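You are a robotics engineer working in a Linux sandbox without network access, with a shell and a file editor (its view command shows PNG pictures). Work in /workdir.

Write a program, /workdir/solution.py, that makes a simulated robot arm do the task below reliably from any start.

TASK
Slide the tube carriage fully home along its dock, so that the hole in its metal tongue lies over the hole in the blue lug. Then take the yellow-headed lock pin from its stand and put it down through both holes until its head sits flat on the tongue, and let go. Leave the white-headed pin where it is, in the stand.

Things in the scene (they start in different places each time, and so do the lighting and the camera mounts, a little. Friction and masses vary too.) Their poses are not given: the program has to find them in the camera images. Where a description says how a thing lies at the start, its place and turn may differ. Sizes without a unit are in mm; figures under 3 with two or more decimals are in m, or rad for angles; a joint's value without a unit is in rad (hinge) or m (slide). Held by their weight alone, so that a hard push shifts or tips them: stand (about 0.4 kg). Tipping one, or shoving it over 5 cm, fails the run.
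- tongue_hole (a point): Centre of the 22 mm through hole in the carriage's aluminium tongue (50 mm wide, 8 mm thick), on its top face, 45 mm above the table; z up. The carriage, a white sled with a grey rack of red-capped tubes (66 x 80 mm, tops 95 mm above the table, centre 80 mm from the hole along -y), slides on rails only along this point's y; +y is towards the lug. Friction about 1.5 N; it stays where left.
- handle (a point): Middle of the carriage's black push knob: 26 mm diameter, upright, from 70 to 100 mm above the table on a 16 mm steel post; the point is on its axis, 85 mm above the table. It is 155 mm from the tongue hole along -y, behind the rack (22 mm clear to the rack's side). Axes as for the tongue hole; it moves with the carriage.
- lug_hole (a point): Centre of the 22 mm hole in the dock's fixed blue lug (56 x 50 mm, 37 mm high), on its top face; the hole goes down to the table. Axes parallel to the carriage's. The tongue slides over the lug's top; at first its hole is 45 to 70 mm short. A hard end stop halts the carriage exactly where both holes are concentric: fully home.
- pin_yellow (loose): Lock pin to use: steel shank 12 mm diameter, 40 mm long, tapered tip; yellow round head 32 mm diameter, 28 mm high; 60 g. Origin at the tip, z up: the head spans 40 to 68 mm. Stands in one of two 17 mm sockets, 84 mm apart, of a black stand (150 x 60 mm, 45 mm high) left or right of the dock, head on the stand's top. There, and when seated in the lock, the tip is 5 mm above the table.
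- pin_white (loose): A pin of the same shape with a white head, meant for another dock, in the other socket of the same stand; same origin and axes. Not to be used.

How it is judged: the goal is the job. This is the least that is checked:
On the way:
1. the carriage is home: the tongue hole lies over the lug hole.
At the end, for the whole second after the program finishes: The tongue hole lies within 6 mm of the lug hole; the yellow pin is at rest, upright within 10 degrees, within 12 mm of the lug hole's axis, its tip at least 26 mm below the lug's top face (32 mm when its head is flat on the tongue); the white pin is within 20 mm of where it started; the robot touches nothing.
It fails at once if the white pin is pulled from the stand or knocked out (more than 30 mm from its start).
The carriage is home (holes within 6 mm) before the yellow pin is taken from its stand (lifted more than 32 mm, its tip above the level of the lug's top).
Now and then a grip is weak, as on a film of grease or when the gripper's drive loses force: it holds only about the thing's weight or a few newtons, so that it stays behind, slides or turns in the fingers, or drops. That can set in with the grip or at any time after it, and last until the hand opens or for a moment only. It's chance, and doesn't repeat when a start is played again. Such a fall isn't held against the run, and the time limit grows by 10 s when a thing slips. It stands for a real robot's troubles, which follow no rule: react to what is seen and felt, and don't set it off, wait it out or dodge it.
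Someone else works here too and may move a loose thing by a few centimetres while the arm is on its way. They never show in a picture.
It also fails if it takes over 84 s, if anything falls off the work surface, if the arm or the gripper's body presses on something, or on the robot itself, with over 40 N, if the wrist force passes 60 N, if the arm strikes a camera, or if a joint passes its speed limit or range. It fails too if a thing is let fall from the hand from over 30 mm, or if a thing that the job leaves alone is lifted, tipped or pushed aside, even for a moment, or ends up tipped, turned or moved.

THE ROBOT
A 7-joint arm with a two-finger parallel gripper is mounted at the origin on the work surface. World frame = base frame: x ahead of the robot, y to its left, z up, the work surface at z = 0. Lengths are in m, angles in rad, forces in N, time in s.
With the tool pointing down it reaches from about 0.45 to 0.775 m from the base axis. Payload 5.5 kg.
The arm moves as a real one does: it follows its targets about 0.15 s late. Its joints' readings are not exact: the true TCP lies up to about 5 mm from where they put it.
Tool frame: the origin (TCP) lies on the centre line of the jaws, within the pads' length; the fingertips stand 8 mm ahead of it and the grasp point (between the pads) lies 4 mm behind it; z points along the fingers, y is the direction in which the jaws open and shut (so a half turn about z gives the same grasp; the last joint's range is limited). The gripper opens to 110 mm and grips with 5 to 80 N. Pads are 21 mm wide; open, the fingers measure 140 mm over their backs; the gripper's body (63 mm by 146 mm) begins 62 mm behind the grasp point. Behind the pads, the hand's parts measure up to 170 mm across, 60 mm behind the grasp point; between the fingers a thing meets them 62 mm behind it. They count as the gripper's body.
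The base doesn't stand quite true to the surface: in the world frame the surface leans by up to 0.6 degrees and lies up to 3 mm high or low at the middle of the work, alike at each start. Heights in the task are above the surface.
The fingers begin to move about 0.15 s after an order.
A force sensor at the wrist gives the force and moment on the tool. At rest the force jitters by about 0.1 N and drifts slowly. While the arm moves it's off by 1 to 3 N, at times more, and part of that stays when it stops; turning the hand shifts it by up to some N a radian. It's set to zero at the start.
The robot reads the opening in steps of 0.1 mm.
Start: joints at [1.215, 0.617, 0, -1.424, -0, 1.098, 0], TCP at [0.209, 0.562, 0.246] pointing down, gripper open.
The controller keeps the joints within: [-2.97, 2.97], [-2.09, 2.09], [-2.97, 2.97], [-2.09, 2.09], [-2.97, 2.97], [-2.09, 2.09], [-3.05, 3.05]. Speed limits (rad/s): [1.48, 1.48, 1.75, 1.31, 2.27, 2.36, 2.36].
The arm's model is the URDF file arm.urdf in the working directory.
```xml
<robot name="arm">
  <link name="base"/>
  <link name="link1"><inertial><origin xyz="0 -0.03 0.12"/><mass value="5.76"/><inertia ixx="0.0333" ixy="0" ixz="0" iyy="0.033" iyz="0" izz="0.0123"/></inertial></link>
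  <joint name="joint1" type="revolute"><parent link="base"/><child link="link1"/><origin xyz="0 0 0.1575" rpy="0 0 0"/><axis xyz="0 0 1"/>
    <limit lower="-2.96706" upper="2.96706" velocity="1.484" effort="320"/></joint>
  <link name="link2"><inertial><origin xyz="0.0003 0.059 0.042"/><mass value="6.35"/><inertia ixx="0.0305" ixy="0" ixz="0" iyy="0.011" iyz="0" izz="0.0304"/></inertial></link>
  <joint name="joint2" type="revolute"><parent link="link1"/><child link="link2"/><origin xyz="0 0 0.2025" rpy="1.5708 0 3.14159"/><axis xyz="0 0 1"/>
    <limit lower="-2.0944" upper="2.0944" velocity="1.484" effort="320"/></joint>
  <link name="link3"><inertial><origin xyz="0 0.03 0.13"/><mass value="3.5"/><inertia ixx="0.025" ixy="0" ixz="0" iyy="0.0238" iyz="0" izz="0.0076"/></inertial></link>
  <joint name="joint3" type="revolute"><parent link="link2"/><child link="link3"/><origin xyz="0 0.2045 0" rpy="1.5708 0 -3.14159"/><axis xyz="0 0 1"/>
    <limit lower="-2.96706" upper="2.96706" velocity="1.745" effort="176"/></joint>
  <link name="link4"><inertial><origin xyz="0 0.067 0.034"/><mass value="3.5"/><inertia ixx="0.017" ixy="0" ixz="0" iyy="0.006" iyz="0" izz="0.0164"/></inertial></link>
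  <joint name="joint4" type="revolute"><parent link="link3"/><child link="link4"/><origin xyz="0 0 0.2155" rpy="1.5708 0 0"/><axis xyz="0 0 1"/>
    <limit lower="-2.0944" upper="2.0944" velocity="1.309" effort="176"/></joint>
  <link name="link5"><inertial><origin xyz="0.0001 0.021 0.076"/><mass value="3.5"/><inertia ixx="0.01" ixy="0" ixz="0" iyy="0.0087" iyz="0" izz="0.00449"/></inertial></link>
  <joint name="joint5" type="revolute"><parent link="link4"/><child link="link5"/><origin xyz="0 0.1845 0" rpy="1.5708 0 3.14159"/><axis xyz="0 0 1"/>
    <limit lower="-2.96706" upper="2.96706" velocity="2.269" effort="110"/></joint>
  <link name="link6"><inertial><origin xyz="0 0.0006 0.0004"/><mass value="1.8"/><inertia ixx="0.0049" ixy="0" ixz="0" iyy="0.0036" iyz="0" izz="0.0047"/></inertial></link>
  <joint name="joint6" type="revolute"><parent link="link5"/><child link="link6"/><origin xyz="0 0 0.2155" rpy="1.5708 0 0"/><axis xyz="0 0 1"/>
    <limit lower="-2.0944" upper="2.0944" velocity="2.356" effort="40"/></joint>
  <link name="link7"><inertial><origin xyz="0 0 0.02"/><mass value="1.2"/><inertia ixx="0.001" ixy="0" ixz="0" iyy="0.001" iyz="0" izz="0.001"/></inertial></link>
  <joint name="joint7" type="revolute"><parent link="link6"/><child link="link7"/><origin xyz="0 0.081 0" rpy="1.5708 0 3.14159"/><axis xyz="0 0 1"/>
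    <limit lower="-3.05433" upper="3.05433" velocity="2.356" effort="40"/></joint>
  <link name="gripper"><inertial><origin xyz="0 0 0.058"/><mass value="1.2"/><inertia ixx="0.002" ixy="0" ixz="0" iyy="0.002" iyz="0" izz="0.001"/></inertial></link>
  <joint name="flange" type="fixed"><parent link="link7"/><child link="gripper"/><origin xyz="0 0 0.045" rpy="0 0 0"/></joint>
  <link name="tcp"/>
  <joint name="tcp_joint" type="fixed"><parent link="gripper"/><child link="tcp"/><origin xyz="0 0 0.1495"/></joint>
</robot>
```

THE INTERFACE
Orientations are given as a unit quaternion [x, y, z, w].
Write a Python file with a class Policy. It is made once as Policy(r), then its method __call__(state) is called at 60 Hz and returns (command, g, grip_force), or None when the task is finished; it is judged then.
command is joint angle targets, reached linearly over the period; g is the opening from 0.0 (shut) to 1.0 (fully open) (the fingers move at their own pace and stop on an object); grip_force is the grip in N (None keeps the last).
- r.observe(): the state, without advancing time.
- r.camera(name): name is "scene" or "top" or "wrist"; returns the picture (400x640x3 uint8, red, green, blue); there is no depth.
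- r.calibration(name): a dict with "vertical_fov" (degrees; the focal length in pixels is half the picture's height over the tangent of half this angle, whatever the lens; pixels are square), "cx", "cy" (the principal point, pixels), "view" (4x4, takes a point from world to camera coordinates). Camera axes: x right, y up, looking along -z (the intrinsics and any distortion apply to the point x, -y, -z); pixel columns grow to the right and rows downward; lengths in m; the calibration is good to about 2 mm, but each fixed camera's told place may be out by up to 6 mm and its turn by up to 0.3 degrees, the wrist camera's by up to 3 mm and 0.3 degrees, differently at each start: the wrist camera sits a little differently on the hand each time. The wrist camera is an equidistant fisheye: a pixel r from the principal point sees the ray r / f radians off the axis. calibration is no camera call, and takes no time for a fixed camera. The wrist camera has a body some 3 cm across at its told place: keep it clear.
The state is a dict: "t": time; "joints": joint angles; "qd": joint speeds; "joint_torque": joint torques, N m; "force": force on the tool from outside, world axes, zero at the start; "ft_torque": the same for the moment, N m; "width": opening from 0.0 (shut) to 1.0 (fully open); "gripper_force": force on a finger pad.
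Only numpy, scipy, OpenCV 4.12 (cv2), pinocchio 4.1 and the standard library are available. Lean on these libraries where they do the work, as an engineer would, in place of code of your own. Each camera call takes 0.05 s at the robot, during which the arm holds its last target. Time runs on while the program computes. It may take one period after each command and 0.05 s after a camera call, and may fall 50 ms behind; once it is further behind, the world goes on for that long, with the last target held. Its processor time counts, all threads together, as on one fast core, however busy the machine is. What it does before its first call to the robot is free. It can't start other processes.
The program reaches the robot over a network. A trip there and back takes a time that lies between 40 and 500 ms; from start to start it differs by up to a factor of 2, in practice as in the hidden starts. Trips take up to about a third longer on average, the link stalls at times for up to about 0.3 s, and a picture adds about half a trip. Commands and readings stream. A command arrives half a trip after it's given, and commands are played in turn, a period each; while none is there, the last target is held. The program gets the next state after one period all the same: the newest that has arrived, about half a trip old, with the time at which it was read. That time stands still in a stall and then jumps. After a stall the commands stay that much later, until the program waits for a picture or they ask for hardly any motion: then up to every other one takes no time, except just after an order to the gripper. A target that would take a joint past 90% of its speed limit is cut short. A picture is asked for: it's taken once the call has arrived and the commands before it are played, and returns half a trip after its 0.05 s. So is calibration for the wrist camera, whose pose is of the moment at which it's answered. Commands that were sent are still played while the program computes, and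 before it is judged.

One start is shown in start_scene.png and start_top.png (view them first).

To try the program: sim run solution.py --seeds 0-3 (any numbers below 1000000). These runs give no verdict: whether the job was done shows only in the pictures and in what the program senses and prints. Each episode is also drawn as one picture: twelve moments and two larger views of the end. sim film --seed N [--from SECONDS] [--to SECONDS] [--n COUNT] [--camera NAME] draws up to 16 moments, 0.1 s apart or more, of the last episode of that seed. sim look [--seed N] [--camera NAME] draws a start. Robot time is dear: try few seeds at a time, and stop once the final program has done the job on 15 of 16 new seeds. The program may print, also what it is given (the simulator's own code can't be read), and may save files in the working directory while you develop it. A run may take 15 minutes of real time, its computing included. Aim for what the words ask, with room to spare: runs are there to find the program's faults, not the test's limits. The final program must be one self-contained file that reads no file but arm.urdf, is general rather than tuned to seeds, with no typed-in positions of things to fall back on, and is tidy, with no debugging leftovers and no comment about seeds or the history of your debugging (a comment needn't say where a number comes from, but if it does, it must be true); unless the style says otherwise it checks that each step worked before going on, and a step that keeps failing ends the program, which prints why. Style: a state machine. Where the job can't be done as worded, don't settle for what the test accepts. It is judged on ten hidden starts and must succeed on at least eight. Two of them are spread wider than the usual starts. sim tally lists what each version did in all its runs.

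View /workdir/start_scene.png

View /workdir/start_top.png

```bash
cd /workdir; ls -la; sim --help; sim run --help; sim look --help; sim film --help; nproc; python3 -V
```

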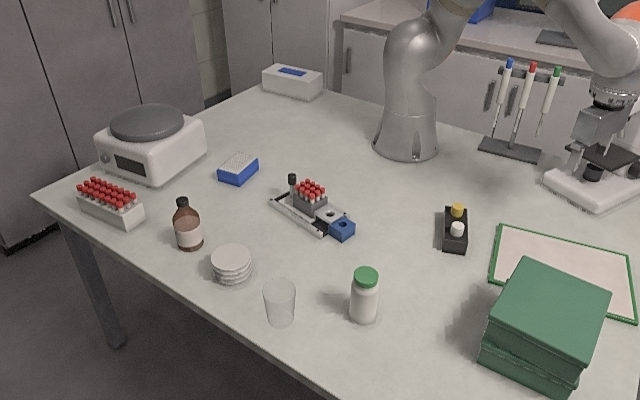

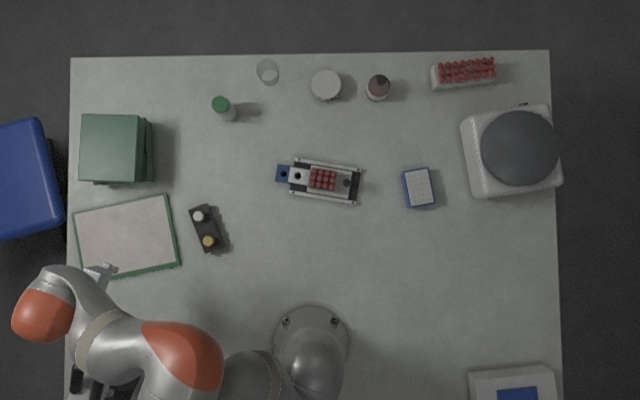

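```text
total 660
drwxr-xr-x  3 agent agent   4096 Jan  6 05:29 .
drwxr-xr-x 23 root  root    4096 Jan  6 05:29 ..
-rw-r--r--  1 agent agent   3287 Jan  1  1970 arm.urdf
drwxr-xr-x  2 agent agent   4096 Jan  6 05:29 pics
-rw-r--r--  1 agent agent 350007 Jan  1  1970 start_scene.png
-rw-r--r--  1 agent agent 304521 Jan  1  1970 start_top.png
usage: sim [-h] {run,look,film,tally} ...

positional arguments:
  {run,look,film,tally}

options:
  -h, --help            show this help message and exit
usage: sim run [-h] [--seeds SEEDS] [--film] program

positional arguments:
  program

options:
  -h, --help     show this help message and exit
  --seeds SEEDS
  --film
usage: sim look [-h] [--seed SEED] [--camera CAMERA]

options:
  -h, --help       show this help message and exit
  --seed SEED
  --camera CAMERA
usage: sim film [-h] [--seed SEED] [--from START] [--to STOP] [--n N]
                [--camera CAMERA]

options:
  -h, --help       show this help message and exit
  --seed SEED
  --from START
  --to STOP
  --n N
  --camera CAMERA
4
Python 3.13.15
```

```bash
cd /workdir; for s in 1 2 3 4 5 6; do sim look --seed $s --camera top; done; sim look --seed 1 --camera wrist; ls pics; python3 -c "import matplotlib, PIL"
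```

```text
picture: /workdir/pics/look_1.png
picture: /workdir/pics/look_2.png
picture: /workdir/pics/look_3.png
picture: /workdir/pics/look_4.png
picture: /workdir/pics/look_5.png
picture: /workdir/pics/look_6.png
picture: /workdir/pics/look_7.png
look_1.png
look_2.png
look_3.png
look_4.png
look_5.png
look_6.png
look_7.png
Traceback (most recent call last):
  File "<string>", line 1, in <module>
    import matplotlib, PIL
ModuleNotFoundError: No module named 'matplotlib'
```

```bash
cd /workdir; python3 -c "
import cv2,numpy as np
I=[cv2.imread(f'pics/look_{i}.png') for i in range(1,8)]
print([i.shape for i in I])
cv2.imwrite('m.png',np.vstack([np.hstack(I[i:i+2]) for i in (0,2,4)]))"
```

View /workdir/m.png

View /workdir/pics/look_7.png

```text
[(400, 640, 3), (400, 640, 3), (400, 640, 3), (400, 640, 3), (400, 640, 3), (400, 640, 3), (400, 640, 3)]
```

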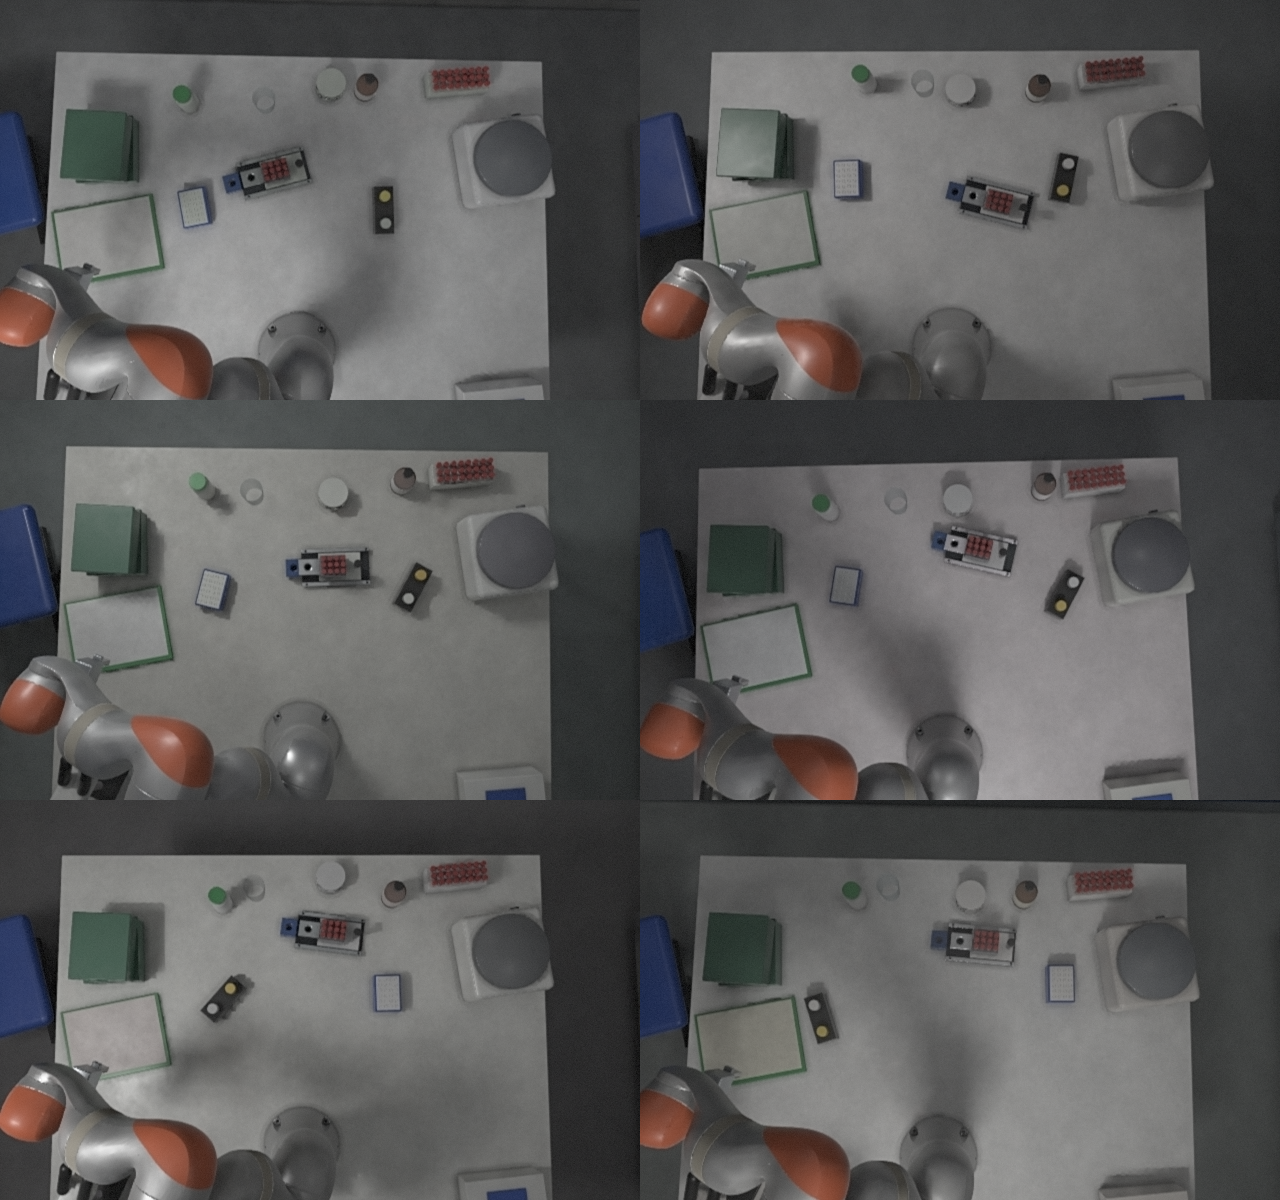

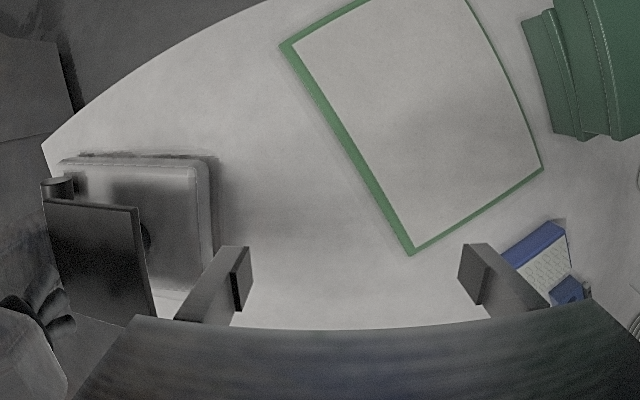

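```bash
cd /workdir; mkdir -p d; cat > probe.py <<'E'
import numpy as np, cv2, pickle, time, pinocchio as pin, os
np.set_printoptions(precision=4,suppress=True,linewidth=150)
class Policy:
    def __init__(s,r):
        s.r=r; s.n=0
        m=pin.buildModelFromUrdf('arm.urdf'); d=m.createData()
        st=r.observe(); print(st); s.q=np.array(st['joints'])
        pin.framesForwardKinematics(m,d,s.q); T=d.oMf[m.getFrameId('tcp')].homogeneous; print(T)
        D={}
        for c in ('top','scene','wrist'):
            D[c]=(r.camera(c),r.calibration(c)); print(c,D[c][1],r.observe()['t']); print(np.linalg.inv(D[c][1]['view']))
        print(np.linalg.inv(T)@np.linalg.inv(D['wrist'][1]['view']))
        pickle.dump(D,open('d/start_%d.pkl'%(time.time()*1000),'wb'))
    def __call__(s,st):
        s.n+=1
        if s.n<8: print(st['t'])
        if s.n>10: return None
        return s.q,1.0,20
E
sim run probe.py --seeds 0-1; ls d; sim tally
```

```text
seed 0: ran (2.66 s)
  peaks (forces smoothed over 0.04 s; joint_speed as a share of its limit): {'wrist_N': 0.04, 'joint_speed': 0.0}
  printed:
    {'t': 0.0, 'joints': array([ 1.215 ,  0.6173,  0.    , -1.4244, -0.    ,  1.0983,  0.    ]), 'qd': array([-0.0006,  0.0001, -0.0007,  0.0002,  0.0003,  0.0005,  0.    ]), 'joint_torque': array([ -0.0178, -60.0125,  -0.4354,  24.8086,  -0.6354,  -0.0207,   0.0067]), 'force': array([0., 0., 0.]), 'ft_torque': array([-0.0023, -0.0015, -0.0034]), 'gripper_force': 0.0, 'width': 1.0}
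    [[-0.3483 -0.9374  0.0006  0.209 ]
     [-0.9374  0.3483  0.0015  0.5624]
     [-0.0016  0.     -1.      0.2455]
     [ 0.      0.      0.      1.    ]]
    top {'vertical_fov': 43.09383876946122, 'cx': 312.6423068769496, 'cy': 188.99556587168286, 'view': array([[ 0.0111, -0.9999,  0.0071, -0.0336],
           [ 0.9969,  0.0116,  0.0779, -0.5032],
           [-0.078 ,  0.0062,  0.9969, -1.603 ],
           [ 0.    ,  0.    ,  0.    ,  1.    ]])} 0.225
    [[ 0.0111  0.9969 -0.078   0.377 ]
     [-0.9999  0.0116  0.0062 -0.0178]
     [ 0.0071  0.0779  0.9969  1.6375]
     [ 0.      0.      0.      1.    ]]
    scene {'vertical_fov': 46.85466516150199, 'cx': 314.389951961093, 'cy': 191.87873337662273, 'view': array([[-0.5467,  0.8373,  0.0032,  0.2938],
           [-0.4854, -0.3201,  0.8136,  0.1696],
           [ 0.6823,  0.4432,  0.5815, -1.6607],
           [ 0.    ,  0.    ,  0.    ,  1.    ]])} 0.5333
    [[-0.5467 -0.4854  0.6823  1.3759]
     [ 0.8373 -0.3201  0.4432  0.5443]
     [ 0.0032  0.8136  0.5815  0.8267]
     [ 0.      0.      0.      1.    ]]
    wrist {'vertical_fov': 65.70646984690485, 'cx': 325.9557641277389, 'cy': 199.9522286412098, 'view': array([[ 0.9376, -0.3478, -0.0006,  0.0179],
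           [ 0.3326,  0.897 , -0.2911, -0.5364],
           [ 0.1018,  0.2728,  0.9567, -0.5563],
           [ 0.    ,  0.    ,  0.    ,  1.    ]])} 1.0167
    [[ 0.9376  0.3326  0.1018  0.2183]
     [-0.3478  0.897   0.2728  0.6391]
     [-0.0006 -0.2911  0.9567  0.3761]
     [ 0.      0.      0.      1.    ]]
    [[-0.0005 -0.9562 -0.2927 -0.0753]
     [-1.      0.0007 -0.0004  0.018 ]
     [ 0.0006  0.2927 -0.9562 -0.1305]
     [ 0.      0.      0.      1.    ]]
    1.0167
    1.0333
    1.05
    1.0667
    1.0833
    1.1
    1.1167
seed 1: ran (3.34 s)
  peaks (forces smoothed over 0.04 s; joint_speed as a share of its limit): {'wrist_N': 0.04, 'joint_speed': 0.0}
  printed:
    {'t': 0.0, 'joints': array([ 1.215 ,  0.6173,  0.    , -1.4244,  0.    ,  1.0983, -0.    ]), 'qd': array([-0.0005,  0.0004,  0.0007,  0.0009,  0.0004, -0.    ,  0.0003]), 'joint_torque': array([ -0.0169, -60.0054,  -0.432 ,  24.8171,  -0.6291,  -0.018 ,   0.0065]), 'force': array([0., 0., 0.]), 'ft_torque': array([ 0.0034, -0.0077,  0.0023]), 'gripper_force': 0.0, 'width': 1.0}
    [[-0.3483 -0.9374  0.0006  0.209 ]
     [-0.9374  0.3483  0.0015  0.5624]
     [-0.0016  0.     -1.      0.2455]
     [ 0.      0.      0.      1.    ]]
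    top {'vertical_fov': 43.09383876946122, 'cx': 312.6423068769496, 'cy': 188.99556587168286, 'view': array([[ 0.0144, -0.9996,  0.0249, -0.043 ],
           [ 0.9966,  0.0163,  0.0804, -0.5053],
           [-0.0808,  0.0237,  0.9964, -1.5831],
           [ 0.    ,  0.    ,  0.    ,  1.    ]])} 0.3333
    [[ 0.0144  0.9966 -0.0808  0.3763]
     [-0.9996  0.0163  0.0237  0.0028]
     [ 0.0249  0.0804  0.9964  1.6192]
     [ 0.      0.      0.      1.    ]]
    scene {'vertical_fov': 46.85466516150199, 'cx': 314.389951961093, 'cy': 191.87873337662273, 'view': array([[-0.5654,  0.8245, -0.0215,  0.321 ],
           [-0.5005, -0.3223,  0.8035,  0.1983],
           [ 0.6556,  0.4651,  0.5949, -1.6464],
           [ 0.    ,  0.    ,  0.    ,  1.    ]])} 0.8167
    [[-0.5654 -0.5005  0.6556  1.3601]
     [ 0.8245 -0.3223  0.4651  0.565 ]
     [-0.0215  0.8035  0.5949  0.827 ]
     [ 0.      0.      0.      1.    ]]
    wrist {'vertical_fov': 65.70646984690485, 'cx': 325.9557641277389, 'cy': 199.9522286412098, 'view': array([[ 0.9376, -0.3478, -0.0006,  0.0179],
           [ 0.3326,  0.897 , -0.2911, -0.5364],
           [ 0.1018,  0.2728,  0.9567, -0.5563],
           [ 0.    ,  0.    ,  0.    ,  1.    ]])} 1.5833
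    [[ 0.9376  0.3326  0.1018  0.2183]
     [-0.3478  0.897   0.2728  0.6391]
     [-0.0006 -0.2911  0.9567  0.3761]
     [ 0.      0.      0.      1.    ]]
    [[-0.0005 -0.9562 -0.2927 -0.0753]
     [-1.      0.0007 -0.0004  0.018 ]
     [ 0.0006  0.2927 -0.9562 -0.1305]
     [ 0.      0.      0.      1.    ]]
    1.5833
    1.6
    1.6167
    1.6333
    1.65
    1.6667
    1.6833
seed 0 drawn, picture: /workdir/pics/film_2_0.png
seed 1 drawn, picture: /workdir/pics/film_2_1.png
2 run
start_1799213427167.pkl
start_1799213427643.pkl
version 1, probe.py: 2 runs, on seeds 0-1; peak wrist force 0 N, highest fall 0 mm, largest shift of a thing to be left alone 0 mm
The program as it stands hasn't run.
```

```bash
cd /workdir; cat > base.py <<'E'
import numpy as np, cv2, pickle, time, pinocchio as pin
from scipy.spatial.transform import Rotation as Rot
np.set_printoptions(precision=4,suppress=True,linewidth=150)
def down(yaw):
    c,s=np.cos(yaw),np.sin(yaw)
    return np.array([[-c,-s,0],[-s,c,0],[0,0,-1.]])
def back(cal,uv,z):
    f=200/np.tan(np.radians(cal['vertical_fov'])/2); T=np.linalg.inv(cal['view'])
    d=T[:3,:3]@np.array([(uv[0]-cal['cx'])/f,-(uv[1]-cal['cy'])/f,-1]); return T[:3,3]+d*(z-T[2,3])/d[2]
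def blobs(img,cal,lo,hi,z,amin):
    h=cv2.cvtColor(img,cv2.COLOR_RGB2HSV); h[...,0]=(h[...,0].astype(int)+10)%180
    m=cv2.inRange(h,lo,hi); m=cv2.morphologyEx(m,cv2.MORPH_CLOSE,np.ones((3,3)))
    n,l,st,c=cv2.connectedComponentsWithStats(m)
    o=[(back(cal,c[i],z),st[i,4]) for i in range(1,n) if st[i,4]>amin]
    return [x for x in o if .35<x[0][0]<.8 and abs(x[0][1])<.5]
class Policy:
    def __init__(s,r):
        s.r=r; s.m=pin.buildModelFromUrdf('arm.urdf'); s.d=s.m.createData(); s.f=s.m.getFrameId('tcp')
        s.st=r.observe(); s.q=np.array(s.st['joints']); s.g=1.; s.F=10; s.gen=s.run(); s.D=[]; s.L=[]
    def fk(s,q):
        pin.framesForwardKinematics(s.m,s.d,q); return s.d.oMf[s.f].copy()
    def ik(s,p,R,q):
        q=q.copy()
        for i in range(50):
            T=s.fk(q); e=np.r_[p-T.translation,pin.log3(R@T.rotation.T)]
            if np.linalg.norm(e)<1e-6: break
            J=pin.computeFrameJacobian(s.m,s.d,q,s.f,pin.LOCAL_WORLD_ALIGNED); J[:,2]=0
            dq=J.T@np.linalg.solve(J@J.T+1e-5*np.eye(6),e); q+=dq*min(1,.3/abs(dq).max())
        return q
    def move(s,p,yaw,T,lin=False):
        q0=s.q; p0=s.fk(q0).translation; q1=s.ik(np.array(p),down(yaw),q0); n=int(T*60)
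        for i in range(1,n+1):
            u=i/n; u=u*u*(3-2*u); s.q=s.ik(p0+u*(p-p0),down(yaw),s.q) if lin else q0+(q1-q0)*u; yield
    def wait(s,T):
        for i in range(int(T*60)): yield
    def snap(s,name):
        yield from s.wait(.5)
        im=s.r.camera('wrist'); st=s.r.observe(); cal=s.r.calibration('wrist')
        s.D.append((name,im,cal,st,s.q.copy()))
        print(name,st['t'],s.fk(np.array(st['joints'])).translation-s.fk(s.q).translation,st['force'])
    def run(s):
        im=s.r.camera('top'); cal=s.r.calibration('top'); s.D.append(('top',im,cal,s.st,s.q))
        B=blobs(im,cal,(105,90,30),(135,255,255),.037,60); R=blobs(im,cal,(0,80,40),(20,255,255),.09,150); Y=blobs(im,cal,(27,90,50),(45,255,255),.073,30)
        print(B,R,Y)
        b,r=min(((b[0],r[0]) for b in B for r in R),key=lambda x:abs(np.linalg.norm((x[0]-x[1])[:2])-.14)); y=Y[0][0]
        u=(b-r)*[1,1,0]; u/=np.linalg.norm(u); yaw=np.arctan2(u[1],u[0]); b=b*[1,1,0]; y=y*[1,1,0]; Z=np.array([0,0,1.])
        yield from s.snap('start')
        yield from s.move(b-.13*u+.22*Z,yaw,3.5); yield from s.snap('dockhi')
        s.g=.55
        yield from s.move(b-.09*u+.14*Z,yaw,1.5); yield from s.snap('docklo')
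        yield from s.move(b-.21*u+.14*Z,yaw,1.5); yield from s.snap('knob')
        yield from s.move(b-.0*u+.14*Z,yaw,1.5); yield from s.snap('lug')
        s.g=0
        yield from s.move(b-.0*u+.14*Z,yaw-1.57,2); yield from s.snap('lug90')
        s.g=.55
        yield from s.move(y+.17*Z,yaw-1.57,2); yield from s.snap('pin90')
        yield from s.move(y+.17*Z,yaw,2); yield from s.snap('pin')
        yield from s.move(y+.11*Z,yaw,1); yield from s.snap('pinlo')
        s.D.append(('scene',s.r.camera('scene'),s.r.calibration('scene'),s.st,s.q))
        pickle.dump((s.D,s.L),open('d/p_%d.pkl'%(time.time()*1000),'wb'))
    def __call__(s,st):
        s.st=st; s.L.append((st,s.q))
        try: next(s.gen)
        except StopIteration: return None
        return s.q,s.g,s.F
E
sim run base.py --seeds 0-2; cat > mont.py <<'E'
import pickle,cv2,numpy as np,glob,sys
for k,f in enumerate(sorted(glob.glob('d/p_*'))):
    D,L=pickle.load(open(f,'rb')); I=[d[1][...,::-1] for d in D[2:11]]
    cv2.imwrite(f'm{k}.png',np.vstack([np.hstack(I[i:i+3]) for i in (0,3,6)]))
E
python3 mont.py
```

View /workdir/m0.png

View /workdir/m1.png

```text
seed 0: stopped at 0.31 s: the program stopped with an error, or used up its computing time (0.31 s)
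  peaks (forces smoothed over 0.04 s; joint_speed as a share of its limit): {'wrist_N': 0.04, 'joint_speed': 0.0}
  printed:
    Traceback (most recent call last):
      File "/workdir/base.py", line 63, in __call__
        try: next(s.gen)
             ~~~~^^^^^^^
      File "/workdir/base.py", line 45, in run
        b,r=min(((b[0],r[0]) for b in B for r in R),key=lambda x:abs(np.linalg.norm((x[0]-x[1])[:2])-.14)); y=Y[0][0]
                                                                                                              ~^^^
    IndexError: list index out of range
    [(array([0.5825, 0.1483, 0.037 ]), np.int32(222))] [(array([0.5423, 0.0116, 0.09  ]), np.int32(372))] []
seed 1: stopped at 0.47 s: the program stopped with an error, or used up its computing time (0.47 s)
  peaks (forces smoothed over 0.04 s; joint_speed as a share of its limit): {'wrist_N': 0.04, 'joint_speed': 0.0}
  printed:
    Traceback (most recent call last):
      File "/workdir/base.py", line 63, in __call__
        try: next(s.gen)
             ~~~~^^^^^^^
      File "/workdir/base.py", line 45, in run
        b,r=min(((b[0],r[0]) for b in B for r in R),key=lambda x:abs(np.linalg.norm((x[0]-x[1])[:2])-.14)); y=Y[0][0]
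                                                                                                              ~^^^
    IndexError: list index out of range
    [(array([0.5215, 0.2141, 0.037 ]), np.int32(226))] [(array([0.56  , 0.0817, 0.09  ]), np.int32(375))] []
seed 2: ran (25.52 s)
  peaks (forces smoothed over 0.04 s; joint_speed as a share of its limit): {'wrist_N': 1.12, 'joint_speed': 0.49}
  printed:
    [(array([ 0.4872, -0.0091,  0.037 ]), np.int32(132))] [(array([ 0.4548, -0.1422,  0.09  ]), np.int32(384))] [(array([ 0.4884, -0.3366,  0.073 ]), np.int32(101))]
    start 1.0083 [-0.  0. -0.] [-0.0381 -0.0232  0.0013]
    dockhi 5.475 [-0.  0. -0.] [0.2377 0.0891 0.0462]
    docklo 7.925 [ 0. -0.  0.] [-0.0179  0.0555  0.0037]
    knob 10.3833 [-0.  0. -0.] [0.0585 0.314  0.0199]
    lug 12.85 [ 0. -0.  0.] [ 0.0103 -0.2023  0.0863]
    lug90 15.8 [0. 0. 0.] [-0.68   -0.4115  0.1843]
    pin90 18.7583 [0. 0. 0.] [-0.9937 -0.1256  0.1559]
    pin 21.725 [-0.  0. -0.] [ 0.1688  0.167  -0.0817]
    pinlo 23.6833 [-0.  0.  0.] [0.0295 0.0251 0.3101]
seed 2 drawn, picture: /workdir/pics/film_5_2.png
3 run
```

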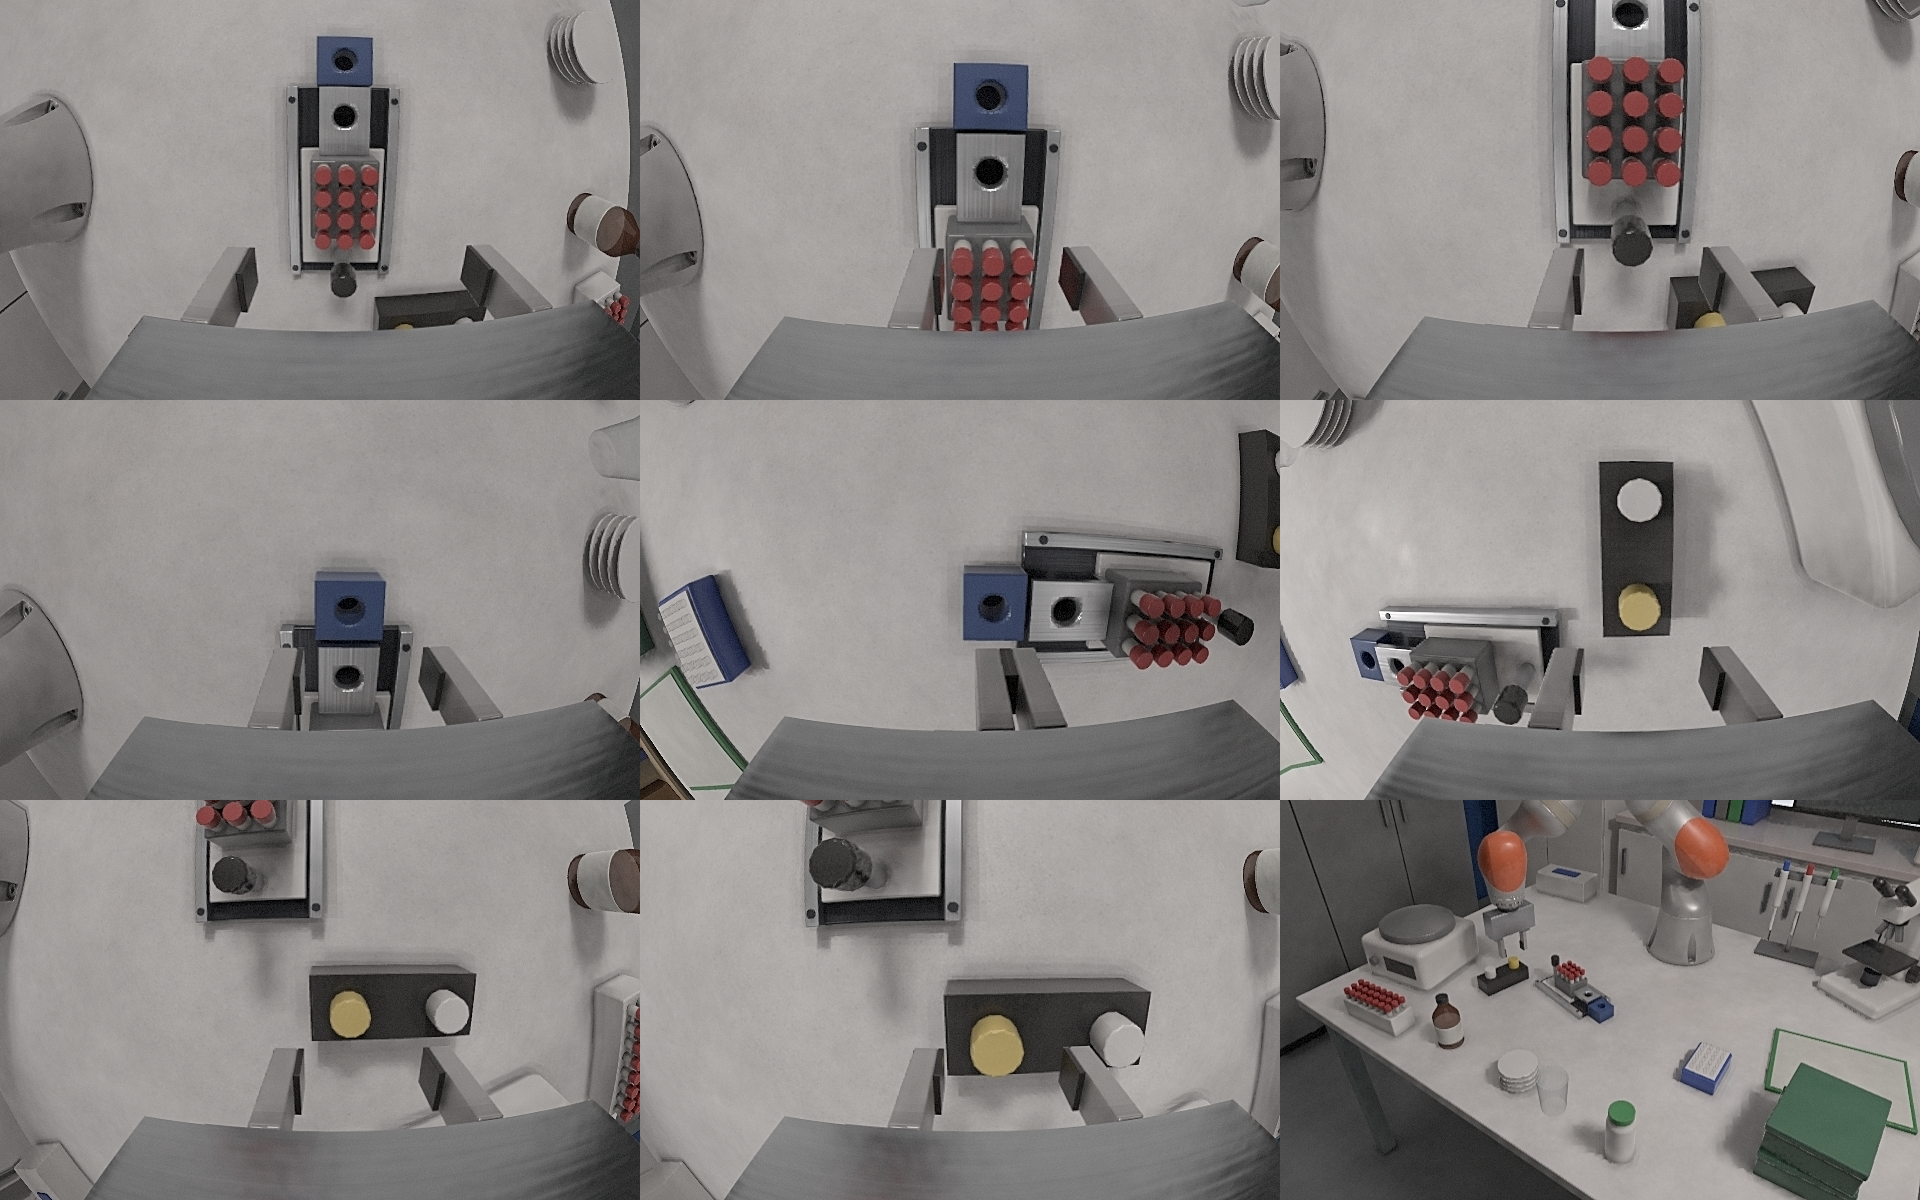

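```text
The path /workdir/m1.png does not exist. Please provide a valid path.
```

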